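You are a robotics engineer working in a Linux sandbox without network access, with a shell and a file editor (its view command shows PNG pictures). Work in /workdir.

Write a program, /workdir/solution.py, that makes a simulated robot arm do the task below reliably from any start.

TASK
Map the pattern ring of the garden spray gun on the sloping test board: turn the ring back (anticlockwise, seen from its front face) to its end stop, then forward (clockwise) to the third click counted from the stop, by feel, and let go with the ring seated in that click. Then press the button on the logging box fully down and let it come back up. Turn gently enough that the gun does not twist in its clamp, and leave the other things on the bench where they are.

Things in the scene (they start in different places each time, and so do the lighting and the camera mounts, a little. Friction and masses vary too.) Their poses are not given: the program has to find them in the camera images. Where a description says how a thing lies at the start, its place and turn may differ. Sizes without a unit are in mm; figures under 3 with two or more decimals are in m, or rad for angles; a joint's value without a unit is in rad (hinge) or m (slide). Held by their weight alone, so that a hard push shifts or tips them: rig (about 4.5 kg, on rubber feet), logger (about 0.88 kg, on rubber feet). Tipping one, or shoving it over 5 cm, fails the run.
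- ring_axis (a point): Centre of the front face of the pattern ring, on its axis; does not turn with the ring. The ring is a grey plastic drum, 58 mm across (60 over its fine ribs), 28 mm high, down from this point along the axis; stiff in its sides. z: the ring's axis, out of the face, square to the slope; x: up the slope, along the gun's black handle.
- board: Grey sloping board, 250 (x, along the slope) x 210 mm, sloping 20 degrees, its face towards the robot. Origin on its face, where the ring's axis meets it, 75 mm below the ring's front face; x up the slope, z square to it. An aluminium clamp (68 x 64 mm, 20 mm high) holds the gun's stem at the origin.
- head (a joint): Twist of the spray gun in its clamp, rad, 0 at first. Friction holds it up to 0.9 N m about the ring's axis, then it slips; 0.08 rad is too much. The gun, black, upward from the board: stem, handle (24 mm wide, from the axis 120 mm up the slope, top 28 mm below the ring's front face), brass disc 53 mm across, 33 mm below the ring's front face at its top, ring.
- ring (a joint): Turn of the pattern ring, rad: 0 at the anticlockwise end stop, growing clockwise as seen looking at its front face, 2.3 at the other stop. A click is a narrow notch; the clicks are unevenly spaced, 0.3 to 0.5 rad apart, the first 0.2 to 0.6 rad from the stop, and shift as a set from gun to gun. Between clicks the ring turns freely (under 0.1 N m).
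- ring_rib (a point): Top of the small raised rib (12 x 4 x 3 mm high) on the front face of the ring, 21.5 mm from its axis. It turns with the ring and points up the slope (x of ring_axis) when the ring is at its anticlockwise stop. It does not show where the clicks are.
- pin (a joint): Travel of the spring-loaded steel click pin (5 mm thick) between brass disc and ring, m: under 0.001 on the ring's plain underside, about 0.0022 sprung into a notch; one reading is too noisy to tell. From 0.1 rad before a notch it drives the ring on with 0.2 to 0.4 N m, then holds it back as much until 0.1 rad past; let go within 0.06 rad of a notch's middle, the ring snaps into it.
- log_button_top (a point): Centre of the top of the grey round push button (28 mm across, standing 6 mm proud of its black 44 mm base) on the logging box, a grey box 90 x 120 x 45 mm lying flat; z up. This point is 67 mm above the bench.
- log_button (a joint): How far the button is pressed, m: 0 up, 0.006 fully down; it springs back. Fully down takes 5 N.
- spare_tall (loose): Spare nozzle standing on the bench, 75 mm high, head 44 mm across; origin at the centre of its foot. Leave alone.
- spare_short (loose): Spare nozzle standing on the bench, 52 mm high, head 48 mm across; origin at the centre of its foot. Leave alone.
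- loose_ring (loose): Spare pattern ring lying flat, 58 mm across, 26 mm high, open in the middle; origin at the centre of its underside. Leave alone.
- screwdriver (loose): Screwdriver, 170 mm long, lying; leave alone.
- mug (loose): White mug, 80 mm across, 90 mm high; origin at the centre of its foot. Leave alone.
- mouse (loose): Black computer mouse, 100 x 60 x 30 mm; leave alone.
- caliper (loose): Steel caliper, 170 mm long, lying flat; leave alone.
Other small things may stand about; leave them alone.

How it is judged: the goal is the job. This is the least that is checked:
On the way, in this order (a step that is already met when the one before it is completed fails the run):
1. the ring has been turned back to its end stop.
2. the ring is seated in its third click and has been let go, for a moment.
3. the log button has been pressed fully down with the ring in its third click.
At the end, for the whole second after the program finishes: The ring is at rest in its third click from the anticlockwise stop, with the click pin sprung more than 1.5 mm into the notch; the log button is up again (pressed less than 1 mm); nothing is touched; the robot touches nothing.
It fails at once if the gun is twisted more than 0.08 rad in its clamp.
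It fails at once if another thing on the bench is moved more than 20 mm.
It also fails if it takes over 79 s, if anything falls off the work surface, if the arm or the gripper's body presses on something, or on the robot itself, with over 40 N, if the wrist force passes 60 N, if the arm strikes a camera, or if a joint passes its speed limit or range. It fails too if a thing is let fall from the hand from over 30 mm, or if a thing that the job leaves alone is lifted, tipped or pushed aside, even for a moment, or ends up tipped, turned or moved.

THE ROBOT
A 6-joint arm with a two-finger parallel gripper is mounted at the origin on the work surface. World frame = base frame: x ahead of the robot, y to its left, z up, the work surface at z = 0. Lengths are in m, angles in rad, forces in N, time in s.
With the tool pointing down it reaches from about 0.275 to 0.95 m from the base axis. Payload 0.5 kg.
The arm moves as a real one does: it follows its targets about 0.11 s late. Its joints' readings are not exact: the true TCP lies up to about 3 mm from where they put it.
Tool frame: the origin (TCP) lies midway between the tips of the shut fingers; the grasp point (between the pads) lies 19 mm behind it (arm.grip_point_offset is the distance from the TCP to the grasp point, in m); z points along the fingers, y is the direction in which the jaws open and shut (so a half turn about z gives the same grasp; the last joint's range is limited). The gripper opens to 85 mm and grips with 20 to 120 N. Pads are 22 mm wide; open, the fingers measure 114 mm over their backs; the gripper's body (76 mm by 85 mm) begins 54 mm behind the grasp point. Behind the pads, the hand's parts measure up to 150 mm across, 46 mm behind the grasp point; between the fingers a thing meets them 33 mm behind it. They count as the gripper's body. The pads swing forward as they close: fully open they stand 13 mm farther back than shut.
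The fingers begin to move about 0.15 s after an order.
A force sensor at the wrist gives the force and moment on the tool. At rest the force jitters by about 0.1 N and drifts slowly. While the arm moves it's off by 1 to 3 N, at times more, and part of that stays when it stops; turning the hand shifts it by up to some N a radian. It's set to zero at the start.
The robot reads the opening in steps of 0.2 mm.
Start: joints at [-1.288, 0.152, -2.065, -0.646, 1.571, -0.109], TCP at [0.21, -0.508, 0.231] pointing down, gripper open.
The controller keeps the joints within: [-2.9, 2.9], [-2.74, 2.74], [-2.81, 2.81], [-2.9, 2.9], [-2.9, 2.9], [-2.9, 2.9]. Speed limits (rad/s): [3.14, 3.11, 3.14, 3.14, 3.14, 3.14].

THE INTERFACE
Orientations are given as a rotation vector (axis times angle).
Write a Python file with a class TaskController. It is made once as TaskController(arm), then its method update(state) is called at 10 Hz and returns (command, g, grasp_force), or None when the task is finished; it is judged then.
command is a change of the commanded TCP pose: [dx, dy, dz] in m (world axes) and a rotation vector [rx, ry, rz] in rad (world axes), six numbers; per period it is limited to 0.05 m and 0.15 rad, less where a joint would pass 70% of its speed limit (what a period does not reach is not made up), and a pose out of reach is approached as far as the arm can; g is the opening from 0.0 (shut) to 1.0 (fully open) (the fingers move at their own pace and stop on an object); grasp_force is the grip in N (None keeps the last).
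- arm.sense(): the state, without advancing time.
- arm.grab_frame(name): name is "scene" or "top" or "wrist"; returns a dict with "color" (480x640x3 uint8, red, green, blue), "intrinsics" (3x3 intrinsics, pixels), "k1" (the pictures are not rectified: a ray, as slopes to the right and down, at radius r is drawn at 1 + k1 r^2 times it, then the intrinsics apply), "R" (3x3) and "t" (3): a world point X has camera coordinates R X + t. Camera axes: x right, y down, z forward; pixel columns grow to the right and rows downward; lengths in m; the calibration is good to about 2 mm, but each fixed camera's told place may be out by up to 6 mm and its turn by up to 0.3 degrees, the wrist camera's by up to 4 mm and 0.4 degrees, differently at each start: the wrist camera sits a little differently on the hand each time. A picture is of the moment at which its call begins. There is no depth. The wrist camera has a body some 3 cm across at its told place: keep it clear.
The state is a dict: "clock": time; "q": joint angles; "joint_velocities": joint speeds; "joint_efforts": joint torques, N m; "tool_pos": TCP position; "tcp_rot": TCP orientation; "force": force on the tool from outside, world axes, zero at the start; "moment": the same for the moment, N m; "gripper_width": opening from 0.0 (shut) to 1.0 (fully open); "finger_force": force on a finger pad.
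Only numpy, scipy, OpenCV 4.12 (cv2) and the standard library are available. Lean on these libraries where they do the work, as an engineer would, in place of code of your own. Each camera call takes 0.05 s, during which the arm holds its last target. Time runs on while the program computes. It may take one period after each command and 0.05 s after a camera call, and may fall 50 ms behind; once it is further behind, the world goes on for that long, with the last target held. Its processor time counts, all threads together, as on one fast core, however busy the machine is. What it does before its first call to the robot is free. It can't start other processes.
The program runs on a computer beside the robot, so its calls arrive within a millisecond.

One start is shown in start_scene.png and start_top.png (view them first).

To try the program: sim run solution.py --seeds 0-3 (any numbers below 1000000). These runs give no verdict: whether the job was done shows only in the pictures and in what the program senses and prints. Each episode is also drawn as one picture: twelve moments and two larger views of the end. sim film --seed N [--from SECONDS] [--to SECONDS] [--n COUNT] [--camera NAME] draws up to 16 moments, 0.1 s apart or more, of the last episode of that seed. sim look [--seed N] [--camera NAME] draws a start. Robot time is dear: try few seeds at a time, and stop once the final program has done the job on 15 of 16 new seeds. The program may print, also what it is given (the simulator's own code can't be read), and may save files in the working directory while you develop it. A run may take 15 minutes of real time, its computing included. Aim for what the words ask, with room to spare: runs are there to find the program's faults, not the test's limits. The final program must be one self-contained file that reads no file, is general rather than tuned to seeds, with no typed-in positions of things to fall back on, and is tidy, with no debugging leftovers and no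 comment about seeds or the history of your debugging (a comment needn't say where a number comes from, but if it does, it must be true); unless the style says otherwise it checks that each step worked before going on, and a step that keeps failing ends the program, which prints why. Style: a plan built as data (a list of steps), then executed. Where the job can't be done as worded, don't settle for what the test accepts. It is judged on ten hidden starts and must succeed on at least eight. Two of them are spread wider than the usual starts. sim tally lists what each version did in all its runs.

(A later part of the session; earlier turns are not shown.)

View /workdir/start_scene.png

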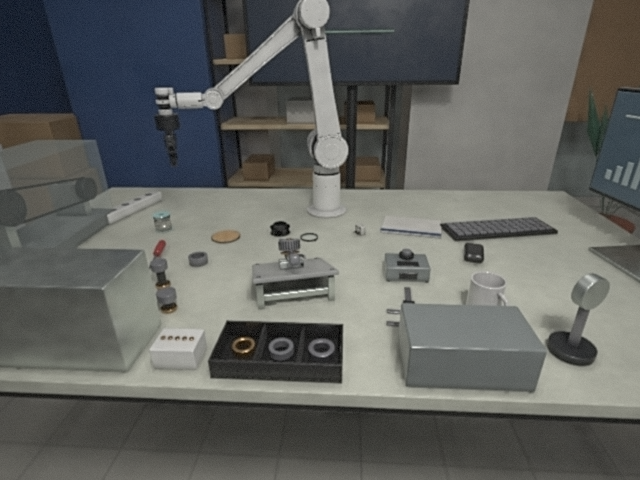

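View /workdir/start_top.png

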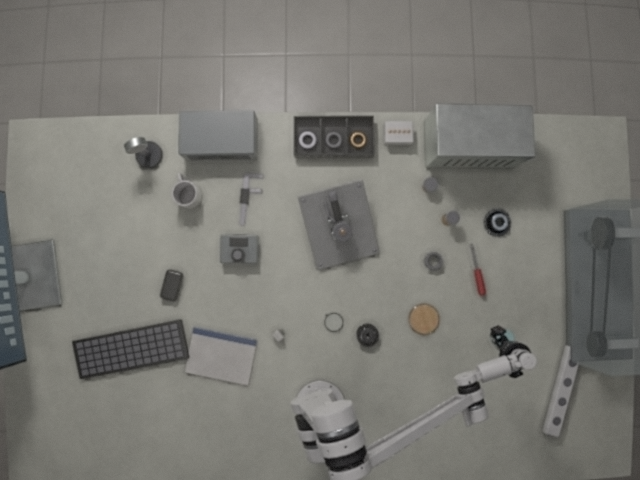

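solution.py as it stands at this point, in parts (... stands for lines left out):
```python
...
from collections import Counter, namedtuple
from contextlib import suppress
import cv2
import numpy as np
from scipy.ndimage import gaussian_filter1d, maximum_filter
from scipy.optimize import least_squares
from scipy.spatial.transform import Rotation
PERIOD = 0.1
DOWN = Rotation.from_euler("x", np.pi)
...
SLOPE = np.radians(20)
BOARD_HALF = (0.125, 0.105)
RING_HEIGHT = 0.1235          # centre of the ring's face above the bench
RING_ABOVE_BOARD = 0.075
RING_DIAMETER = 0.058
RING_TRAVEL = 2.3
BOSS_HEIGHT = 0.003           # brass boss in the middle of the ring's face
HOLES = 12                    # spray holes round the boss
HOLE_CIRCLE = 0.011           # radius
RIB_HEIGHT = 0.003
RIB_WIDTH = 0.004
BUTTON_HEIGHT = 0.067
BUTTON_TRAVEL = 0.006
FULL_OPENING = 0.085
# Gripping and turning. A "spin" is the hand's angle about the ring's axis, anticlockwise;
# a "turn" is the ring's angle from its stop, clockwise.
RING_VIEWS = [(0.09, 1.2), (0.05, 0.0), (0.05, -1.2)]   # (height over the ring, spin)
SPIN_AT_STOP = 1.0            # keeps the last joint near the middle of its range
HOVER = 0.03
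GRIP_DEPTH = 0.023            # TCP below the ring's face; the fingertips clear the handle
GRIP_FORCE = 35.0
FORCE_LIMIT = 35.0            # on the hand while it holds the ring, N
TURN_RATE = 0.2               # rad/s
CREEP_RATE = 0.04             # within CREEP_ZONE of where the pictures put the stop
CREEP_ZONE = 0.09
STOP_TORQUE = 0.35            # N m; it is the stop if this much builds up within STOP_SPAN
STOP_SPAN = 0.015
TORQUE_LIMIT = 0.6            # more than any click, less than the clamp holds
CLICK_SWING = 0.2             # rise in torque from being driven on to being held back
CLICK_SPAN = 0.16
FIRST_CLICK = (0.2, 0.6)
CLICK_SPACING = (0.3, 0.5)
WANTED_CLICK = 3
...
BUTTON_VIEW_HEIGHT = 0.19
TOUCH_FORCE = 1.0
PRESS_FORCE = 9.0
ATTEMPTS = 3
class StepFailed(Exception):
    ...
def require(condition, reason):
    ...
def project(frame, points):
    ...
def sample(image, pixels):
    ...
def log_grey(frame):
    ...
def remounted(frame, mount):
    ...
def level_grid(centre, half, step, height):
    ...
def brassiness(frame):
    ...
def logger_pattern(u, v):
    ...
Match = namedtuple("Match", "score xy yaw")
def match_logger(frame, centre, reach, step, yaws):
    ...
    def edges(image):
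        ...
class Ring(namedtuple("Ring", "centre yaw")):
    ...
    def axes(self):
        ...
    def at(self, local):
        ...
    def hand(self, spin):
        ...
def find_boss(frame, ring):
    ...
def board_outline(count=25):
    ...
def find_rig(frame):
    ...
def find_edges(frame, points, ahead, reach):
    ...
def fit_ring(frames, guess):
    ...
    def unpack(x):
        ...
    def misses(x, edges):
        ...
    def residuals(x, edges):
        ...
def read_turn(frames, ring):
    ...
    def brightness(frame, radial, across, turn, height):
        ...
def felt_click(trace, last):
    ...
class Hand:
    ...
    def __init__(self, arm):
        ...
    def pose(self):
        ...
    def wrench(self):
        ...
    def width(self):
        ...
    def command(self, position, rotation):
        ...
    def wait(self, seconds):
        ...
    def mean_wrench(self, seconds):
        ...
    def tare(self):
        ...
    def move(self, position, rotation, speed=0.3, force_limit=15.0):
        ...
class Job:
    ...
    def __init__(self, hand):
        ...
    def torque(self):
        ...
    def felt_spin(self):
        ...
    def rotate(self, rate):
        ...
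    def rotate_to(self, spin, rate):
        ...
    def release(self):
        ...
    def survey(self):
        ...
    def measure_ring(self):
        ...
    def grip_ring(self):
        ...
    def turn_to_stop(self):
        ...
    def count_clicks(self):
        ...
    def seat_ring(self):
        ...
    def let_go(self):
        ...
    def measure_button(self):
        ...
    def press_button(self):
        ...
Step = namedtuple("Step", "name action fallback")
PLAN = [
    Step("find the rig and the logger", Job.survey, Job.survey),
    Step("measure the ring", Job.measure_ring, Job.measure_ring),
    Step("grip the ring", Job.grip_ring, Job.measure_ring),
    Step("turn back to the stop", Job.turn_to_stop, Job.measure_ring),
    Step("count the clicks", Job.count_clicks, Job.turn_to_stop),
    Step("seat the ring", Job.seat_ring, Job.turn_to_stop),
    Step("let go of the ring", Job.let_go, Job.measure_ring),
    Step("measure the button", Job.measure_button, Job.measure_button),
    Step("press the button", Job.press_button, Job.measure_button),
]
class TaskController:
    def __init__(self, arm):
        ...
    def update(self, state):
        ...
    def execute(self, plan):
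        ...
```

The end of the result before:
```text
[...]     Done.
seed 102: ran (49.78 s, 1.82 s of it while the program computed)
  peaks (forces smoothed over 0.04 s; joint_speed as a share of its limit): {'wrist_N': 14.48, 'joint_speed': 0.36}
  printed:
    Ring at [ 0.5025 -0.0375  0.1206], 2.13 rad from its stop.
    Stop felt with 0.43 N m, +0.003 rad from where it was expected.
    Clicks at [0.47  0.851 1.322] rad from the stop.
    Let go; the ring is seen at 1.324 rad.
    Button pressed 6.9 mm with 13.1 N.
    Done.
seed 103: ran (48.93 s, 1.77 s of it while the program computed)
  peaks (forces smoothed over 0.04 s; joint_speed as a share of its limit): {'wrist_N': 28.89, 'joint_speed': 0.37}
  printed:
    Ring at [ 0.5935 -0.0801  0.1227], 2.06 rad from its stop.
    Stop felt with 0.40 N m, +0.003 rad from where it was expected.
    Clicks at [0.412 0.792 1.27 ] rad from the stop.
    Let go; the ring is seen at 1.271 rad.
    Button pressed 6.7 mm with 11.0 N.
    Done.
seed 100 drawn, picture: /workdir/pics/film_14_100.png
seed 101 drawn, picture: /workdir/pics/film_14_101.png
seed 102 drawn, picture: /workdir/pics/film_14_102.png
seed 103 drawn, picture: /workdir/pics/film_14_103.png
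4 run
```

```bash
cd /workdir; python3 - <<'E'
import pickle,glob,numpy as np
np.set_printoptions(precision=1,suppress=True,linewidth=170)
P=sorted(glob.glob('d/run_*'))
for p in (P[0],P[1],P[-1]):
    D=pickle.load(open(p,'rb')); A=D['axes']; print(p)
    for r in [r for r in D['log'] if 'tq' in r and r['gripper_width']<.8 and r['clock']<34][::8]:
        a=r['felt']; S=np.array([[np.cos(a),-np.sin(a),0],[np.sin(a),np.cos(a),0],[0,0,1]])
        print(f"{r['clock']:.1f} {r['felt']:.2f} ff{r['finger_force']:.0f}",r['w'][:3]@A,'hand',r['w'][:3]@A@S,'world',r['w'][:3],(r['cmd']-D['centre'])@A*1e3,(r['tool_pos']-D['centre'])@A*1e3)
E
```

```text
d/run_1799219317533639583.pkl
11.6 -1.07 ff0 [-0.1  0.  -0. ] hand [-0. -0. -0.] world [-0.   0.  -0.1] [  0.   0. -23.] [  0.4  -0.5 -22.4]
12.4 -1.07 ff42 [-6.9  0.1 11.2] hand [-3.4 -6.  11.2] world [-10.3   0.8   8.2] [ -0.9   0.  -21.5] [  0.6  -0.5 -22.2]
13.2 -0.98 ff44 [ 2.8 -0.4 -9.1] hand [ 1.9  2.1 -9.1] world [ 5.7 -0.8 -7.6] [ -1.5  -0.  -20.7] [  0.4  -0.5 -21.8]
14.0 -0.74 ff46 [  8.    0.6 -15.7] hand [  5.5   5.8 -15.7] world [ 12.9  -0.4 -12. ] [ -0.6   0.1 -22.6] [  0.4  -0.4 -21.7]
14.8 -0.50 ff47 [ 1.8  0.6 -0.5] hand [ 1.3  1.4 -0.5] world [1.9 0.5 0.2] [  0.1   0.2 -23.9] [  0.5  -0.4 -21.9]
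15.6 -0.26 ff48 [0.4 0.4 5.1] hand [0.3 0.5 5.1] world [-1.3  0.5  4.9] [  0.1   0.2 -23.3] [  0.6  -0.3 -22. ]
16.4 -0.02 ff48 [-2.8  0.6  8.2] hand [-2.8  0.5  8.2] world [-5.4  1.   6.8] [ -0.2   0.3 -22.5] [  0.6  -0.2 -22. ]
17.2 0.22 ff48 [ 0.2 -0.4  6.1] hand [ 0.2 -0.4  6.1] world [-1.9 -0.2  5.8] [ -0.4   0.3 -21.7] [  0.7  -0.1 -22. ]
18.0 0.46 ff48 [ 2.  -0.4  2.3] hand [ 1.6 -1.2  2.3] world [ 1.  -0.5  2.8] [ -0.5   0.3 -20.9] [  0.5  -0.  -21.9]
18.8 0.70 ff47 [ 5.2 -0.6 -4.8] hand [ 3.6 -3.8 -4.8] world [ 6.5 -1.1 -2.7] [  0.3   0.2 -21.7] [  0.4   0.  -21.8]
19.6 0.85 ff47 [ 3.7 -0.3 -1.4] hand [ 2.2 -3.  -1.4] world [ 3.9 -0.6 -0. ] [  0.8   0.2 -22. ] [  0.4   0.1 -21.9]
20.4 0.89 ff48 [ 0.3 -2.  -0.1] hand [-1.4 -1.5 -0.1] world [ 0.1 -2.   0. ] [  0.8   0.2 -21.9] [  0.5   0.2 -21.9]
21.2 0.94 ff47 [-1.2  0.  -3.5] hand [-0.7  1.  -3.5] world [ 0.   0.  -3.7] [  0.8   0.1 -22. ] [  0.5   0.1 -21.8]
22.0 0.99 ff47 [-3.2  2.9 -5.6] hand [ 0.6  4.3 -5.6] world [-0.9  2.9 -6.4] [  0.6   0.3 -22.4] [  0.6   0.1 -21.8]
22.8 1.03 ff46 [ -7.4   4.  -11.8] hand [ -0.3   8.4 -11.8] world [ -2.6   4.3 -13.6] [ -0.3   0.8 -23.6] [  0.6   0.1 -21.7]
23.6 0.90 ff47 [-11.3   4.3  -5. ] hand [-3.6 11.5 -5. ] world [-8.5  4.9 -8.5] [ -1.9   1.4 -24.2] [  0.8   0.1 -21.8]
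24.4 0.74 ff47 [-9.1  4.2 -4.5] hand [-3.9  9.3 -4.5] world [-6.7  4.7 -7.3] [ -3.2   2.  -24.8] [  0.8   0.  -21.8]
25.2 0.58 ff47 [-6.7  4.9 -3.7] hand [-2.9  7.8 -3.7] world [-4.7  5.3 -5.8] [ -4.1   2.5 -25.3] [  0.8   0.  -21.9]
26.0 0.42 ff47 [-6.4  4.7 -2.4] hand [-3.9  6.9 -2.4] world [-4.8  5.1 -4.4] [ -5.    3.1 -25.7] [  0.8  -0.1 -21.8]
26.8 0.26 ff47 [-4.2  3.8 -3.6] hand [-3.1  4.7 -3.6] world [-2.4  4.  -4.8] [ -5.7   3.6 -26. ] [  0.9  -0.1 -21.8]
27.6 0.10 ff48 [-0.  -4.8  8.3] hand [-0.5 -4.7  8.3] world [-3.2 -4.5  7.8] [ -6.    3.7 -26. ] [  0.7   0.  -22. ]
28.4 -0.06 ff48 [ 2.1 -4.7  8.5] hand [ 2.4 -4.5  8.5] world [-1.3 -4.6  8.7] [ -5.9   3.1 -25. ] [  0.7  -0.1 -22. ]
29.2 -0.22 ff48 [ 2.9 -5.2  5.1] hand [ 4.  -4.4  5.1] world [ 0.6 -5.2  5.8] [ -5.7   2.5 -24. ] [  0.7  -0.2 -22. ]
30.0 -0.38 ff48 [ 5.2 -5.7  3.9] hand [ 6.9 -3.4  3.9] world [ 3.1 -6.   5.4] [ -5.2   1.9 -23.3] [  0.6  -0.2 -21.9]
30.8 -0.54 ff47 [ 7.6 -5.7  1.3] hand [ 9.4 -1.   1.3] world [ 6.2 -6.2  3.9] [ -4.4   1.2 -23.1] [  0.4  -0.3 -21.9]
31.6 -0.70 ff48 [ 7.9 -6.5  3.8] hand [10.2  0.   3.8] world [ 5.6 -7.   6.3] [ -3.3   0.5 -23.1] [  0.4  -0.3 -22. ]
d/run_1799219319043985813.pkl
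11.7 -0.90 ff0 [ 0.1 -0.1  0.1] hand [ 0.1 -0.   0.1] world [ 0.  -0.1  0.1] [  0.   0. -23.] [  0.5  -0.4 -22.4]
12.5 -0.90 ff40 [-7.8 -1.6 15.5] hand [-3.6 -7.1 15.5] world [-12.6   1.7  11.9] [ -1.4  -0.5 -20.6] [  0.5  -0.6 -22.2]
13.3 -0.81 ff46 [  4.1   1.4 -14.3] hand [  1.8   3.9 -14.3] world [  8.8  -0.9 -12. ] [ -1.3  -0.4 -21.3] [  0.2  -0.6 -21.6]
14.1 -0.57 ff46 [  7.    2.2 -15.6] hand [  4.6   5.6 -15.6] world [ 12.   -0.9 -12.2] [ -0.6  -0.1 -23.2] [  0.2  -0.6 -21.6]
14.9 -0.33 ff48 [-2.9  0.3  6.4] hand [-2.8 -0.7  6.4] world [-4.7  1.6  5. ] [ -0.5  -0.  -23.5] [  0.5  -0.5 -21.9]
15.7 -0.09 ff48 [-0.5  2.2  3.2] hand [-0.7  2.2  3.2] world [-0.9  2.6  2.8] [ -0.7   0.1 -22.9] [  0.5  -0.4 -21.9]
16.5 0.15 ff48 [-2.9  3.1  6.1] hand [-2.4  3.5  6.1] world [-3.8  4.3  4.8] [ -1.    0.4 -22.3] [  0.5  -0.4 -21.9]
17.3 0.39 ff48 [-1.   2.5  3.5] hand [0.  2.7 3.5] world [-1.4  3.   3. ] [ -1.2   0.7 -21.7] [  0.5  -0.3 -21.9]
18.1 0.63 ff47 [ 2.1  5.3 -2.4] hand [ 4.8  3.  -2.4] world [ 4.1  4.4 -1.5] [ -1.3   1.1 -21.6] [  0.3  -0.2 -21.8]
18.9 0.82 ff47 [ 2.4  2.7 -2.9] hand [ 3.6  0.  -2.9] world [ 3.9  1.7 -1.9] [ -0.9   1.4 -22. ] [  0.3  -0.2 -21.8]
19.7 0.87 ff47 [ 3.1  1.  -2. ] hand [ 2.7 -1.7 -2. ] world [ 3.7  0.1 -0.8] [ -0.7   1.6 -22.2] [  0.2  -0.1 -21.8]
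20.5 0.92 ff47 [ 4.6 -0.4 -2.4] hand [ 2.5 -3.9 -2.4] world [ 4.9 -1.7 -0.7] [ -0.3   1.6 -22.4] [  0.2  -0.1 -21.8]
21.3 0.97 ff47 [ 4.7  0.1 -1.1] hand [ 2.8 -3.8 -1.1] world [ 4.7 -1.1  0.5] [  0.1   1.5 -22.6] [  0.2  -0.  -21.8]
22.1 1.01 ff47 [4.6 0.1 0.4] hand [ 2.6 -3.8  0.4] world [ 4.1 -1.   2. ] [  0.5   1.5 -22.6] [  0.2  -0.  -21.8]
22.9 0.96 ff48 [ 1.6 -1.   6.7] hand [ 0.1 -1.9  6.7] world [-1.  -0.8  6.8] [  0.7   1.4 -22.1] [  0.3  -0.  -21.9]
23.7 0.80 ff47 [ 0.6 -3.6  0.2] hand [-2.2 -3.   0.2] world [-0.5 -3.6  0.4] [  0.9   1.2 -21.7] [  0.3  -0.  -21.9]
24.5 0.64 ff47 [-1.3 -6.9 -1.6] hand [-5.1 -4.8 -1.6] world [-2.4 -6.5 -1.9] [  0.9   0.6 -22. ] [  0.4   0.1 -21.8]
25.3 0.48 ff47 [-0.4 -8.1 -1.6] hand [-4.1 -7.  -1.6] world [-1.9 -7.9 -1.7] [  0.8  -0.2 -22.2] [  0.4  -0.  -21.8]
26.1 0.32 ff47 [ 1.1 -7.7 -3.3] hand [-1.4 -7.6 -3.3] world [ 0.1 -8.  -2.8] [  0.8  -1.2 -22.6] [  0.4  -0.  -21.8]
26.9 0.16 ff47 [-1.6 -7.3 -0.8] hand [-2.8 -7.  -0.8] world [-3.1 -6.7 -1.3] [  0.8  -2.2 -22.8] [  0.4  -0.1 -21.8]
27.7 0.00 ff47 [-3.1 -5.2 -0. ] hand [-3.1 -5.2 -0. ] world [-4.1 -4.3 -1.1] [  0.5  -2.8 -22.8] [  0.4  -0.2 -21.8]
28.5 -0.16 ff47 [-6.3  5.8 -5.6] hand [-7.2  4.7 -5.6] world [-2.4  6.6 -7.4] [ -0.   -2.8 -23.4] [  0.6  -0.5 -21.8]
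29.3 -0.32 ff47 [-6.6  4.8 -2.2] hand [-7.8  2.5 -2.2] world [-4.   6.1 -4.3] [ -0.9  -2.1 -23.7] [  0.6  -0.6 -21.8]
30.1 -0.48 ff47 [-4.9  4.4 -2.1] hand [-6.4  1.6 -2.1] world [-2.6  5.2 -3.6] [ -1.6  -1.5 -23.9] [  0.5  -0.7 -21.8]
30.9 -0.64 ff47 [-5.   5.  -0.3] hand [-7.   1.  -0.3] world [-3.1  6.  -2. ] [ -2.2  -1.  -24.1] [  0.4  -0.7 -21.8]
d/run_1799219497257980950.pkl
11.9 -0.81 ff0 [-0.1 -0.   0.1] hand [-0.  -0.1  0.1] world [-0.1 -0.   0.1] [ -0.   0. -23.] [  0.3  -0.5 -22.3]
12.7 -0.77 ff37 [-6.2  3.1 11.5] hand [-6.6 -2.1 11.5] world [-10.2   0.3   8.7] [ -0.   0. -23.] [  0.4  -0.6 -22.1]
13.5 -0.61 ff37 [-6.6  5.1 12.8] hand [-8.3  0.4 12.8] world [-11.5   1.9   9.8] [ -0.   0. -23.] [  0.5  -0.6 -22.1]
14.3 -0.45 ff37 [-6.2  5.  12.1] hand [-7.8  1.7 12.1] world [-11.    2.    9.3] [ -0.   0. -23.] [  0.5  -0.4 -22.1]
15.1 -0.29 ff37 [-6.2  4.2 12.4] hand [-7.1  2.2 12.4] world [-10.8   1.2   9.6] [ -0.   0. -23.] [  0.5  -0.5 -22.1]
15.9 -0.13 ff37 [-7.4  5.8 12.5] hand [-8.1  4.8 12.5] world [-12.4   2.4   9.2] [ -0.   0. -23.] [  0.6  -0.3 -22.1]
16.7 0.03 ff37 [-7.2  6.2 13.2] hand [-7.   6.4 13.2] world [-12.6   2.8   9.9] [ -0.   0. -23.] [  0.6  -0.2 -22.1]
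17.5 0.19 ff37 [-7.4  6.4 13.2] hand [-6.1  7.6 13.2] world [-12.8   3.    9.8] [ -0.   0. -23.] [  0.6  -0.2 -22.1]
18.3 0.35 ff37 [-8.7  7.3 14.7] hand [-5.7  9.8 14.7] world [-14.7   3.3  10.8] [ -0.   0. -23.] [  0.6  -0.1 -22.1]
19.1 0.51 ff37 [-8.7  6.8 13.1] hand [-4.3 10.2 13.1] world [-14.    3.    9.3] [ -0.   0. -23.] [  0.6  -0.  -22.1]
19.9 0.67 ff37 [-11.2   8.3  16.1] hand [-3.6 13.5 16.1] world [-17.7   3.6  11.3] [ -0.   0. -23.] [  0.6   0.  -22.1]
20.7 0.83 ff38 [-12.4   8.8  18.3] hand [-1.9 15.1 18.3] world [-19.7   3.5  13. ] [ -0.   0. -23.] [  0.5   0.1 -22.2]
21.5 0.89 ff38 [-13.3   9.4  18. ] hand [-1.  16.3 18. ] world [-20.5   3.9  12.4] [ -0.   0. -23.] [  0.5   0.1 -22.2]
22.3 0.92 ff38 [-13.    9.4  18.1] hand [-0.3 16.  18.1] world [-20.3   3.9  12.6] [ -0.   0. -23.] [  0.5   0.1 -22.2]
23.1 0.96 ff38 [-13.6  10.4  18.4] hand [ 0.7 17.1 18.4] world [-21.2   4.7  12.7] [ -0.   0. -23.] [  0.5   0.1 -22.2]
23.9 0.99 ff38 [-14.    9.7  18.8] hand [ 0.4 17.  18.8] world [-21.5   3.9  12.9] [ -0.   0. -23.] [  0.5   0.1 -22.2]
24.7 1.02 ff38 [-14.3  10.4  18.9] hand [ 1.4 17.6 18.9] world [-22.    4.5  12.9] [ -0.   0. -23.] [  0.5   0.1 -22.2]
25.5 0.95 ff38 [-13.8   9.5  18. ] hand [-0.3 16.7 18. ] world [-21.    3.8  12.2] [ -0.   0. -23.] [  0.5   0.1 -22.2]
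26.3 0.79 ff38 [-12.3   8.1  17. ] hand [-2.9 14.4 17. ] world [-19.    2.9  11.8] [ -0.   0. -23.] [  0.6   0.1 -22.2]
27.1 0.63 ff37 [-11.2   6.8  16.1] hand [-5.1 12.1 16.1] world [-17.3   2.1  11.3] [ -0.   0. -23.] [  0.6   0.  -22.1]
27.9 0.47 ff37 [-8.7  6.  12.6] hand [-5.   9.3 12.6] world [-13.6   2.3   8.9] [ -0.   0. -23.] [  0.6   0.  -22.1]
28.7 0.31 ff37 [-9.5  4.5 13.7] hand [-7.7  7.2 13.7] world [-14.4   0.5   9.6] [ -0.   0. -23.] [  0.6  -0.  -22.1]
29.5 0.15 ff37 [-7.   4.1 11.3] hand [-6.3  5.1 11.3] world [-11.2   1.    8.3] [ -0.   0. -23.] [  0.6  -0.1 -22.1]
30.3 -0.01 ff37 [-7.7  4.2 13.1] hand [-7.7  4.2 13.1] world [-12.4   0.8   9.7] [ -0.   0. -23.] [  0.6  -0.2 -22.1]
31.1 -0.17 ff37 [-7.6  3.3 12.3] hand [-8.   2.  12.3] world [-11.8   0.    9. ] [ -0.   0. -23.] [  0.6  -0.3 -22.1]
31.9 -0.33 ff37 [-5.8  2.4 10. ] hand [-6.3  0.4 10. ] world [-9.2 -0.2  7.4] [ -0.   0. -23.] [  0.6  -0.4 -22.1]
32.7 -0.38 ff37 [-5.7  2.4 10.3] hand [-6.2  0.1 10.3] world [-9.2 -0.1  7.8] [ -0.   0. -23.] [  0.6  -0.4 -22.1]
```

```bash
cd /workdir; python3 - <<'E'
import pickle,glob,numpy as np
np.set_printoptions(precision=1,suppress=True,linewidth=170)
P=sorted(glob.glob('d/run_*'))
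for p in (P[0],P[1],P[-1]):
    D=pickle.load(open(p,'rb')); A=D['axes']; print(p)
    L=D['log']
    for r0,r in list(zip(L,L[1:]))[300:]:
        if np.allclose(r0['cmd'],r['cmd']) and round(r['clock']*10)%3==0: print(f"{r['clock']:.1f} {r['step']} {r['gripper_width']:.2f}",(r['cmd']-r['tool_pos'])@A*1e3,r['w'][:3])
E
```

```text
d/run_1799219317533639583.pkl
31.8 probe 0.73 [-2.6  0.1 -0.4] [ 0.9 -1.   0.3]
32.1 probe 1.00 [-1.2 -0.4 -0.2] [-0.3 -0.7 -0.4]
32.4 probe 1.00 [-0.6  0.4 -0.6] [-0.  -0.4 -0.5]
34.5 probe 1.00 [-0.3  0.5 -0.4] [ 0.  -0.3 -0.3]
36.6 measure_button 1.00 [-0.6  1.  -0.5] [ 0.8 -0.2  0.1]
38.4 press_button 0.00 [ 0.3  0.8 -0.6] [ 1.2 -0.6  0.2]
38.7 press_button 0.00 [-0.3  0.5 -0.7] [ 1.1 -0.4 -0.1]
42.9 press_button 0.00 [-0.8  0.4 -1.1] [-6.5 -2.1 14.7]
44.1 press_button 0.00 [1.5 0.8 2.2] [0.5 0.  0.4]
44.4 press_button 0.00 [ 0.1  0.7 -0.3] [-0.4  0.3 -0.2]
d/run_1799219319043985813.pkl
31.2 probe 0.66 [-2.7 -0.1 -2.3] [-1.8  6.1 -3. ]
31.5 probe 0.89 [-3.6  1.1 -2.7] [-0.4  0.2 -0.6]
31.8 probe 1.00 [-2.6  1.4 -1.4] [ 0.   0.3 -0.2]
32.1 probe 1.00 [-0.9  0.7 -0.7] [ 0.2  0.2 -0. ]
34.2 probe 1.00 [-0.4  0.5 -0.4] [-0.1 -0.1 -0.2]
36.3 measure_button 1.00 [ 0.3  3.6 -1.6] [-0.8 -0.9 -0.4]
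36.6 measure_button 1.00 [ 0.   0.8 -0.7] [-1.3 -0.6 -0.2]
38.4 press_button 0.00 [-0.5  0.5 -0.6] [-0.4 -1.   0. ]
38.7 press_button 0.00 [-0.5  0.5 -0.6] [-0.4 -0.8  0. ]
43.2 press_button 0.00 [-1.1  0.3 -1.4] [-7.8 -2.7 15. ]
44.4 press_button 0.00 [0.5 0.6 1.8] [-1.1  0.1 -0.5]
44.7 press_button 0.00 [-0.2  0.6 -0.4] [-0.6  0.2 -0.2]
d/run_1799219497257980950.pkl
30.9 count_clicks 0.67 [-0.6  0.3 -0.9] [-12.3  -0.2  10. ]
31.2 count_clicks 0.67 [-0.6  0.3 -0.9] [-11.9   0.5   9.6]
31.5 count_clicks 0.67 [-0.6  0.3 -0.9] [-12.1  -0.3   9.8]
31.8 count_clicks 0.67 [-0.6  0.4 -0.9] [-10.4  -0.2   8.3]
32.1 count_clicks 0.67 [-0.6  0.4 -0.9] [-9.  -0.   7.1]
32.4 seat_ring 0.67 [-0.6  0.4 -0.9] [-9.4  0.1  7.7]
32.7 seat_ring 0.67 [-0.6  0.4 -0.9] [-9.2 -0.1  7.8]
33.0 seat_ring 0.67 [-0.6  0.4 -0.9] [-9.1 -0.1  7.7]
33.3 let_go 0.73 [-0.6  0.4 -0.8] [ 0.1 -0.1  0.9]
33.6 let_go 1.00 [-0.6  0.4 -0.8] [-0.7 -0.1 -0. ]
34.8 let_go 1.00 [-0.8  0.7 -0.9] [-0.4 -0.4  0.2]
36.3 let_go 1.00 [0.1 0.4 0.2] [-0.7 -0.2  0. ]
38.7 measure_button 1.00 [ 0.7  1.  -0.3] [-0.2  0.6  0.3]
40.8 press_button 0.00 [-0.2  0.5 -0.7] [-0.4  0.6  0.2]
40.9 press_button 0.00 [-0.2  0.5 -0.8] [-0.3  0.6  0.1]
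45.5 press_button -0.00 [1.5 0.6 2.2] [4.5 0.9 4.2]
45.6 press_button -0.00 [1.4 0.6 1.7] [4.1 0.8 3.8]
46.8 press_button 0.00 [0.7 0.5 1.4] [ 0.1 -1.1  0.2]
46.9 press_button 0.00 [-0.1  0.5 -0.5] [ 0.2 -0.1 -0. ]
```

```bash
cd /workdir; sed -i 's/^FORCE_LIMIT = 35.0/FORCE_LIMIT = 45.0/' solution.py; sim run solution.py --seeds 200-207 | grep -v drawn
```

```text
seed 200: ran (47.3 s, 1.85 s of it while the program computed)
  peaks (forces smoothed over 0.04 s; joint_speed as a share of its limit): {'wrist_N': 16.08, 'joint_speed': 0.34}
  printed:
    Ring at [ 0.6033 -0.0919  0.1219], 1.59 rad from its stop.
    Stop felt with 0.41 N m, +0.005 rad from where it was expected.
    Clicks at [0.432 0.814 1.285] rad from the stop.
    Let go; the ring is seen at 1.283 rad.
    Button pressed 6.4 mm with 12.3 N.
    Done.
seed 201: ran (48.85 s, 2.0 s of it while the program computed)
  peaks (forces smoothed over 0.04 s; joint_speed as a share of its limit): {'wrist_N': 21.74, 'joint_speed': 0.36}
  printed:
    Ring at [ 0.5999 -0.1145  0.1214], 2.13 rad from its stop.
    Stop felt with 0.43 N m, -0.004 rad from where it was expected.
    Clicks at [0.245 0.628 1.106] rad from the stop.
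    Let go; the ring is seen at 1.105 rad.
    Button pressed 7.0 mm with 12.7 N.
    Done.
seed 202: ran (46.74 s, 1.79 s of it while the program computed)
  peaks (forces smoothed over 0.04 s; joint_speed as a share of its limit): {'wrist_N': 19.75, 'joint_speed': 0.37}
  printed:
    Ring at [ 0.4831 -0.1189  0.1221], 1.68 rad from its stop.
    Stop felt with 0.40 N m, +0.003 rad from where it was expected.
    Clicks at [0.254 0.644 1.119] rad from the stop.
    Let go; the ring is seen at 1.117 rad.
    Button pressed 6.7 mm with 11.1 N.
    Done.
seed 203: ran (48.59 s, 1.84 s of it while the program computed)
  peaks (forces smoothed over 0.04 s; joint_speed as a share of its limit): {'wrist_N': 19.8, 'joint_speed': 0.35}
  printed:
    Ring at [ 0.6068 -0.0769  0.1203], 1.94 rad from its stop.
    Stop felt with 0.44 N m, +0.001 rad from where it was expected.
    Clicks at [0.27  0.653 1.128] rad from the stop.
    Let go; the ring is seen at 1.127 rad.
    Button pressed 6.4 mm with 12.5 N.
    Done.
seed 204: ran (49.53 s, 1.88 s of it while the program computed)
  peaks (forces smoothed over 0.04 s; joint_speed as a share of its limit): {'wrist_N': 20.29, 'joint_speed': 0.36}
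  printed:
    Ring at [ 0.5697 -0.0561  0.1214], 2.18 rad from its stop.
    Stop felt with 0.39 N m, +0.000 rad from where it was expected.
    Clicks at [0.307 0.688 1.168] rad from the stop.
    Let go; the ring is seen at 1.164 rad.
    Button pressed 6.7 mm with 11.2 N.
    Done.
seed 205: ran (47.67 s, 1.92 s of it while the program computed)
  peaks (forces smoothed over 0.04 s; joint_speed as a share of its limit): {'wrist_N': 16.83, 'joint_speed': 0.36}
  printed:
    Ring at [ 0.5364 -0.0776  0.1231], 1.81 rad from its stop.
    Stop felt with 0.43 N m, +0.003 rad from where it was expected.
    Clicks at [0.248 0.63  1.103] rad from the stop.
    Let go; the ring is seen at 1.106 rad.
    Button pressed 6.6 mm with 12.8 N.
    Done.
seed 206: ran (48.23 s, 1.88 s of it while the program computed)
  peaks (forces smoothed over 0.04 s; joint_speed as a share of its limit): {'wrist_N': 17.11, 'joint_speed': 0.36}
  printed:
    Ring at [ 0.5969 -0.0444  0.1219], 1.95 rad from its stop.
    Stop felt with 0.42 N m, +0.001 rad from where it was expected.
    Clicks at [0.276 0.66  1.126] rad from the stop.
    Let go; the ring is seen at 1.134 rad.
    Button pressed 6.4 mm with 11.9 N.
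    Done.
seed 207: ran (47.74 s, 1.79 s of it while the program computed)
  peaks (forces smoothed over 0.04 s; joint_speed as a share of its limit): {'wrist_N': 25.24, 'joint_speed': 0.36}
  printed:
    Ring at [ 0.5132 -0.0912  0.1225], 1.91 rad from its stop.
    Stop felt with 0.44 N m, +0.001 rad from where it was expected.
    Clicks at [0.228 0.618 1.093] rad from the stop.
    Let go; the ring is seen at 1.098 rad.
    Button pressed 6.7 mm with 12.1 N.
    Done.
8 run
```

```bash
cd /workdir; sim run solution.py --seeds 208-215; sim tally
```

```text
seed 208: ran (48.37 s, 1.82 s of it while the program computed)
  peaks (forces smoothed over 0.04 s; joint_speed as a share of its limit): {'wrist_N': 19.95, 'joint_speed': 0.34}
  printed:
    Ring at [ 0.6041 -0.0143  0.1243], 1.78 rad from its stop.
    Stop felt with 0.35 N m, +0.000 rad from where it was expected.
    Clicks at [0.501 0.879 1.351] rad from the stop.
    Let go; the ring is seen at 1.354 rad.
    Button pressed 6.3 mm with 12.6 N.
    Done.
seed 209: ran (48.2 s, 1.85 s of it while the program computed)
  peaks (forces smoothed over 0.04 s; joint_speed as a share of its limit): {'wrist_N': 23.31, 'joint_speed': 0.34}
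  printed:
    Ring at [ 0.5408 -0.0761  0.1236], 1.72 rad from its stop.
    Stop felt with 0.41 N m, +0.003 rad from where it was expected.
    Clicks at [0.444 0.823 1.294] rad from the stop.
    Let go; the ring is seen at 1.291 rad.
    Button pressed 7.0 mm with 12.7 N.
    Done.
seed 210: ran (48.83 s, 1.88 s of it while the program computed)
  peaks (forces smoothed over 0.04 s; joint_speed as a share of its limit): {'wrist_N': 20.1, 'joint_speed': 0.36}
  printed:
    Ring at [ 0.5415 -0.0926  0.1224], 2.02 rad from its stop.
    Stop felt with 0.44 N m, +0.002 rad from where it was expected.
    Clicks at [0.354 0.728 1.211] rad from the stop.
    Let go; the ring is seen at 1.213 rad.
    Button pressed 6.2 mm with 12.8 N.
    Done.
seed 211: ran (47.63 s, 1.88 s of it while the program computed)
  peaks (forces smoothed over 0.04 s; joint_speed as a share of its limit): {'wrist_N': 20.65, 'joint_speed': 0.35}
  printed:
    Ring at [ 0.5285 -0.0592  0.1231], 1.57 rad from its stop.
    Stop felt with 0.42 N m, +0.002 rad from where it was expected.
    Clicks at [0.422 0.801 1.267] rad from the stop.
    Let go; the ring is seen at 1.267 rad.
    Button pressed 5.9 mm with 12.1 N.
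    Done.
seed 212: ran (46.68 s, 1.82 s of it while the program computed)
  peaks (forces smoothed over 0.04 s; joint_speed as a share of its limit): {'wrist_N': 21.66, 'joint_speed': 0.36}
  printed:
    Ring at [ 0.5383 -0.0793  0.1234], 1.61 rad from its stop.
    Stop felt with 0.40 N m, +0.003 rad from where it was expected.
    Clicks at [0.315 0.695 1.171] rad from the stop.
    Let go; the ring is seen at 1.169 rad.
    Button pressed 6.6 mm with 12.5 N.
    Done.
seed 213: ran (48.63 s, 1.77 s of it while the program computed)
  peaks (forces smoothed over 0.04 s; joint_speed as a share of its limit): {'wrist_N': 26.18, 'joint_speed': 0.36}
  printed:
    Ring at [ 0.5983 -0.0194  0.1232], 1.81 rad from its stop.
    Stop felt with 0.36 N m, +0.001 rad from where it was expected.
    Clicks at [0.53 0.91 1.38] rad from the stop.
    Let go; the ring is seen at 1.381 rad.
    Button pressed 6.3 mm with 12.2 N.
    Done.
seed 214: ran (47.99 s, 1.94 s of it while the program computed)
  peaks (forces smoothed over 0.04 s; joint_speed as a share of its limit): {'wrist_N': 31.1, 'joint_speed': 0.35}
  printed:
    Ring at [ 0.4865 -0.0602  0.1219], 1.85 rad from its stop.
    Stop felt with 0.43 N m, -0.003 rad from where it was expected.
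    Clicks at [0.33  0.713 1.187] rad from the stop.
    Let go; the ring is seen at 1.190 rad.
    Button pressed 6.8 mm with 11.7 N.
    Done.
seed 215: ran (49.54 s, 1.89 s of it while the program computed)
  peaks (forces smoothed over 0.04 s; joint_speed as a share of its limit): {'wrist_N': 33.81, 'joint_speed': 0.37}
  printed:
    Ring at [ 0.599  -0.0965  0.1215], 2.11 rad from its stop.
    Stop felt with 0.44 N m, -0.001 rad from where it was expected.
    Clicks at [0.443 0.819 1.293] rad from the stop.
    Let go; the ring is seen at 1.295 rad.
    Button pressed 7.0 mm with 11.0 N.
    Done.
seed 208 drawn, picture: /workdir/pics/film_30_208.png
seed 209 drawn, picture: /workdir/pics/film_30_209.png
seed 210 drawn, picture: /workdir/pics/film_30_210.png
seed 211 drawn, picture: /workdir/pics/film_30_211.png
seed 212 drawn, picture: /workdir/pics/film_30_212.png
seed 213 drawn, picture: /workdir/pics/film_30_213.png
seed 214 drawn, picture: /workdir/pics/film_30_214.png
seed 215 drawn, picture: /workdir/pics/film_30_215.png
8 run
version 1, probe0.py: 2 runs, on seeds 0-1; peak wrist force 0 N, highest fall 0 mm, largest shift of a thing to be left alone 0 mm
version 2, probe1.py: 2 runs, on seeds 0-1; peak wrist force 2 N, highest fall 0 mm, largest shift of a thing to be left alone 0 mm
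version 3, dbg.py: 2 runs, on seeds 0,4; peak wrist force 20 N, highest fall 0 mm, largest shift of a thing to be left alone 0 mm
version 4, dbg.py: 4 runs, on seeds 1-2,5,7; peak wrist force 25 N, highest fall 0 mm, largest shift of a thing to be left alone 0 mm
version 5, solution.py: 4 runs, on seeds 100-103; peak wrist force 29 N, highest fall 0 mm, largest shift of a thing to be left alone 0 mm
version 6, solution.py as it stands: 16 runs, on seeds 200-215; peak wrist force 34 N, highest fall 0 mm, largest shift of a thing to be left alone 0 mm
```

View /workdir/pics/film_30_215.png

```bash
cd /workdir; sim film --seed 215 --from 0 --to 49 --n 2 --camera top; cp "$(ls -t pics/* | head -1)" m.png; python3 -c "
import cv2;print(cv2.imread('m.png').shape)"
```

View /workdir/m.png

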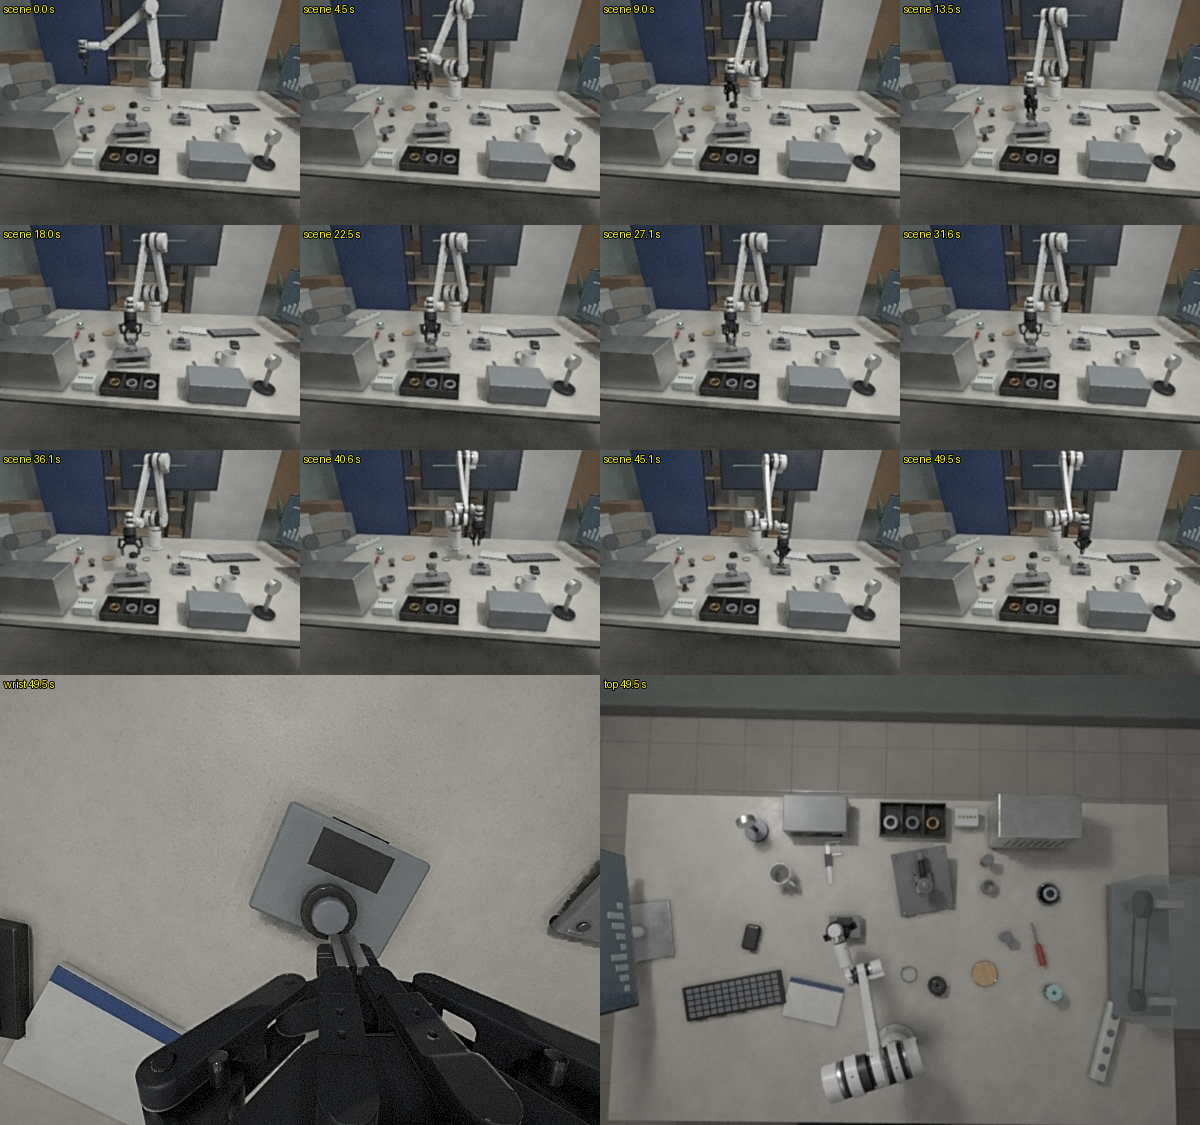

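```text
picture: /workdir/pics/part_0_215.png
(450, 1200, 3)
```

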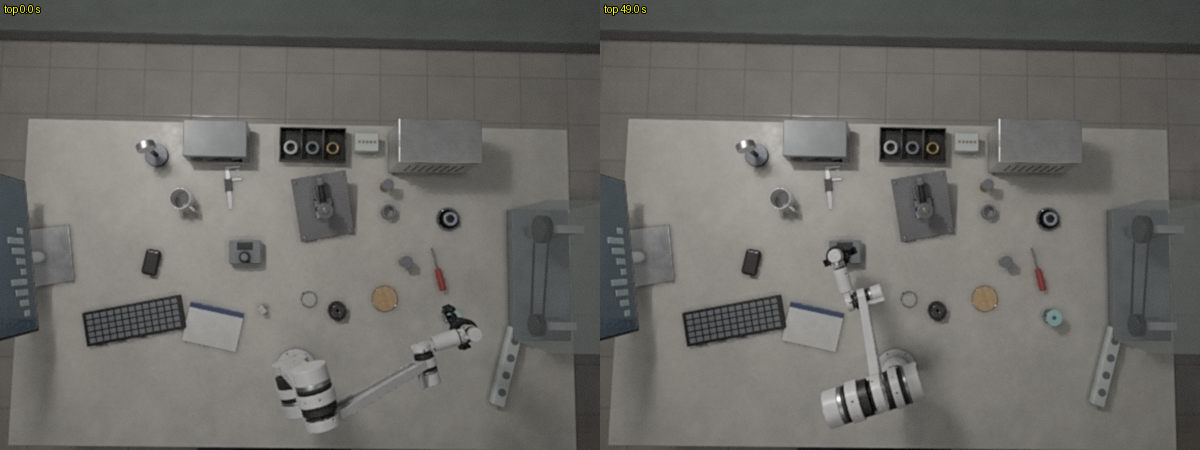

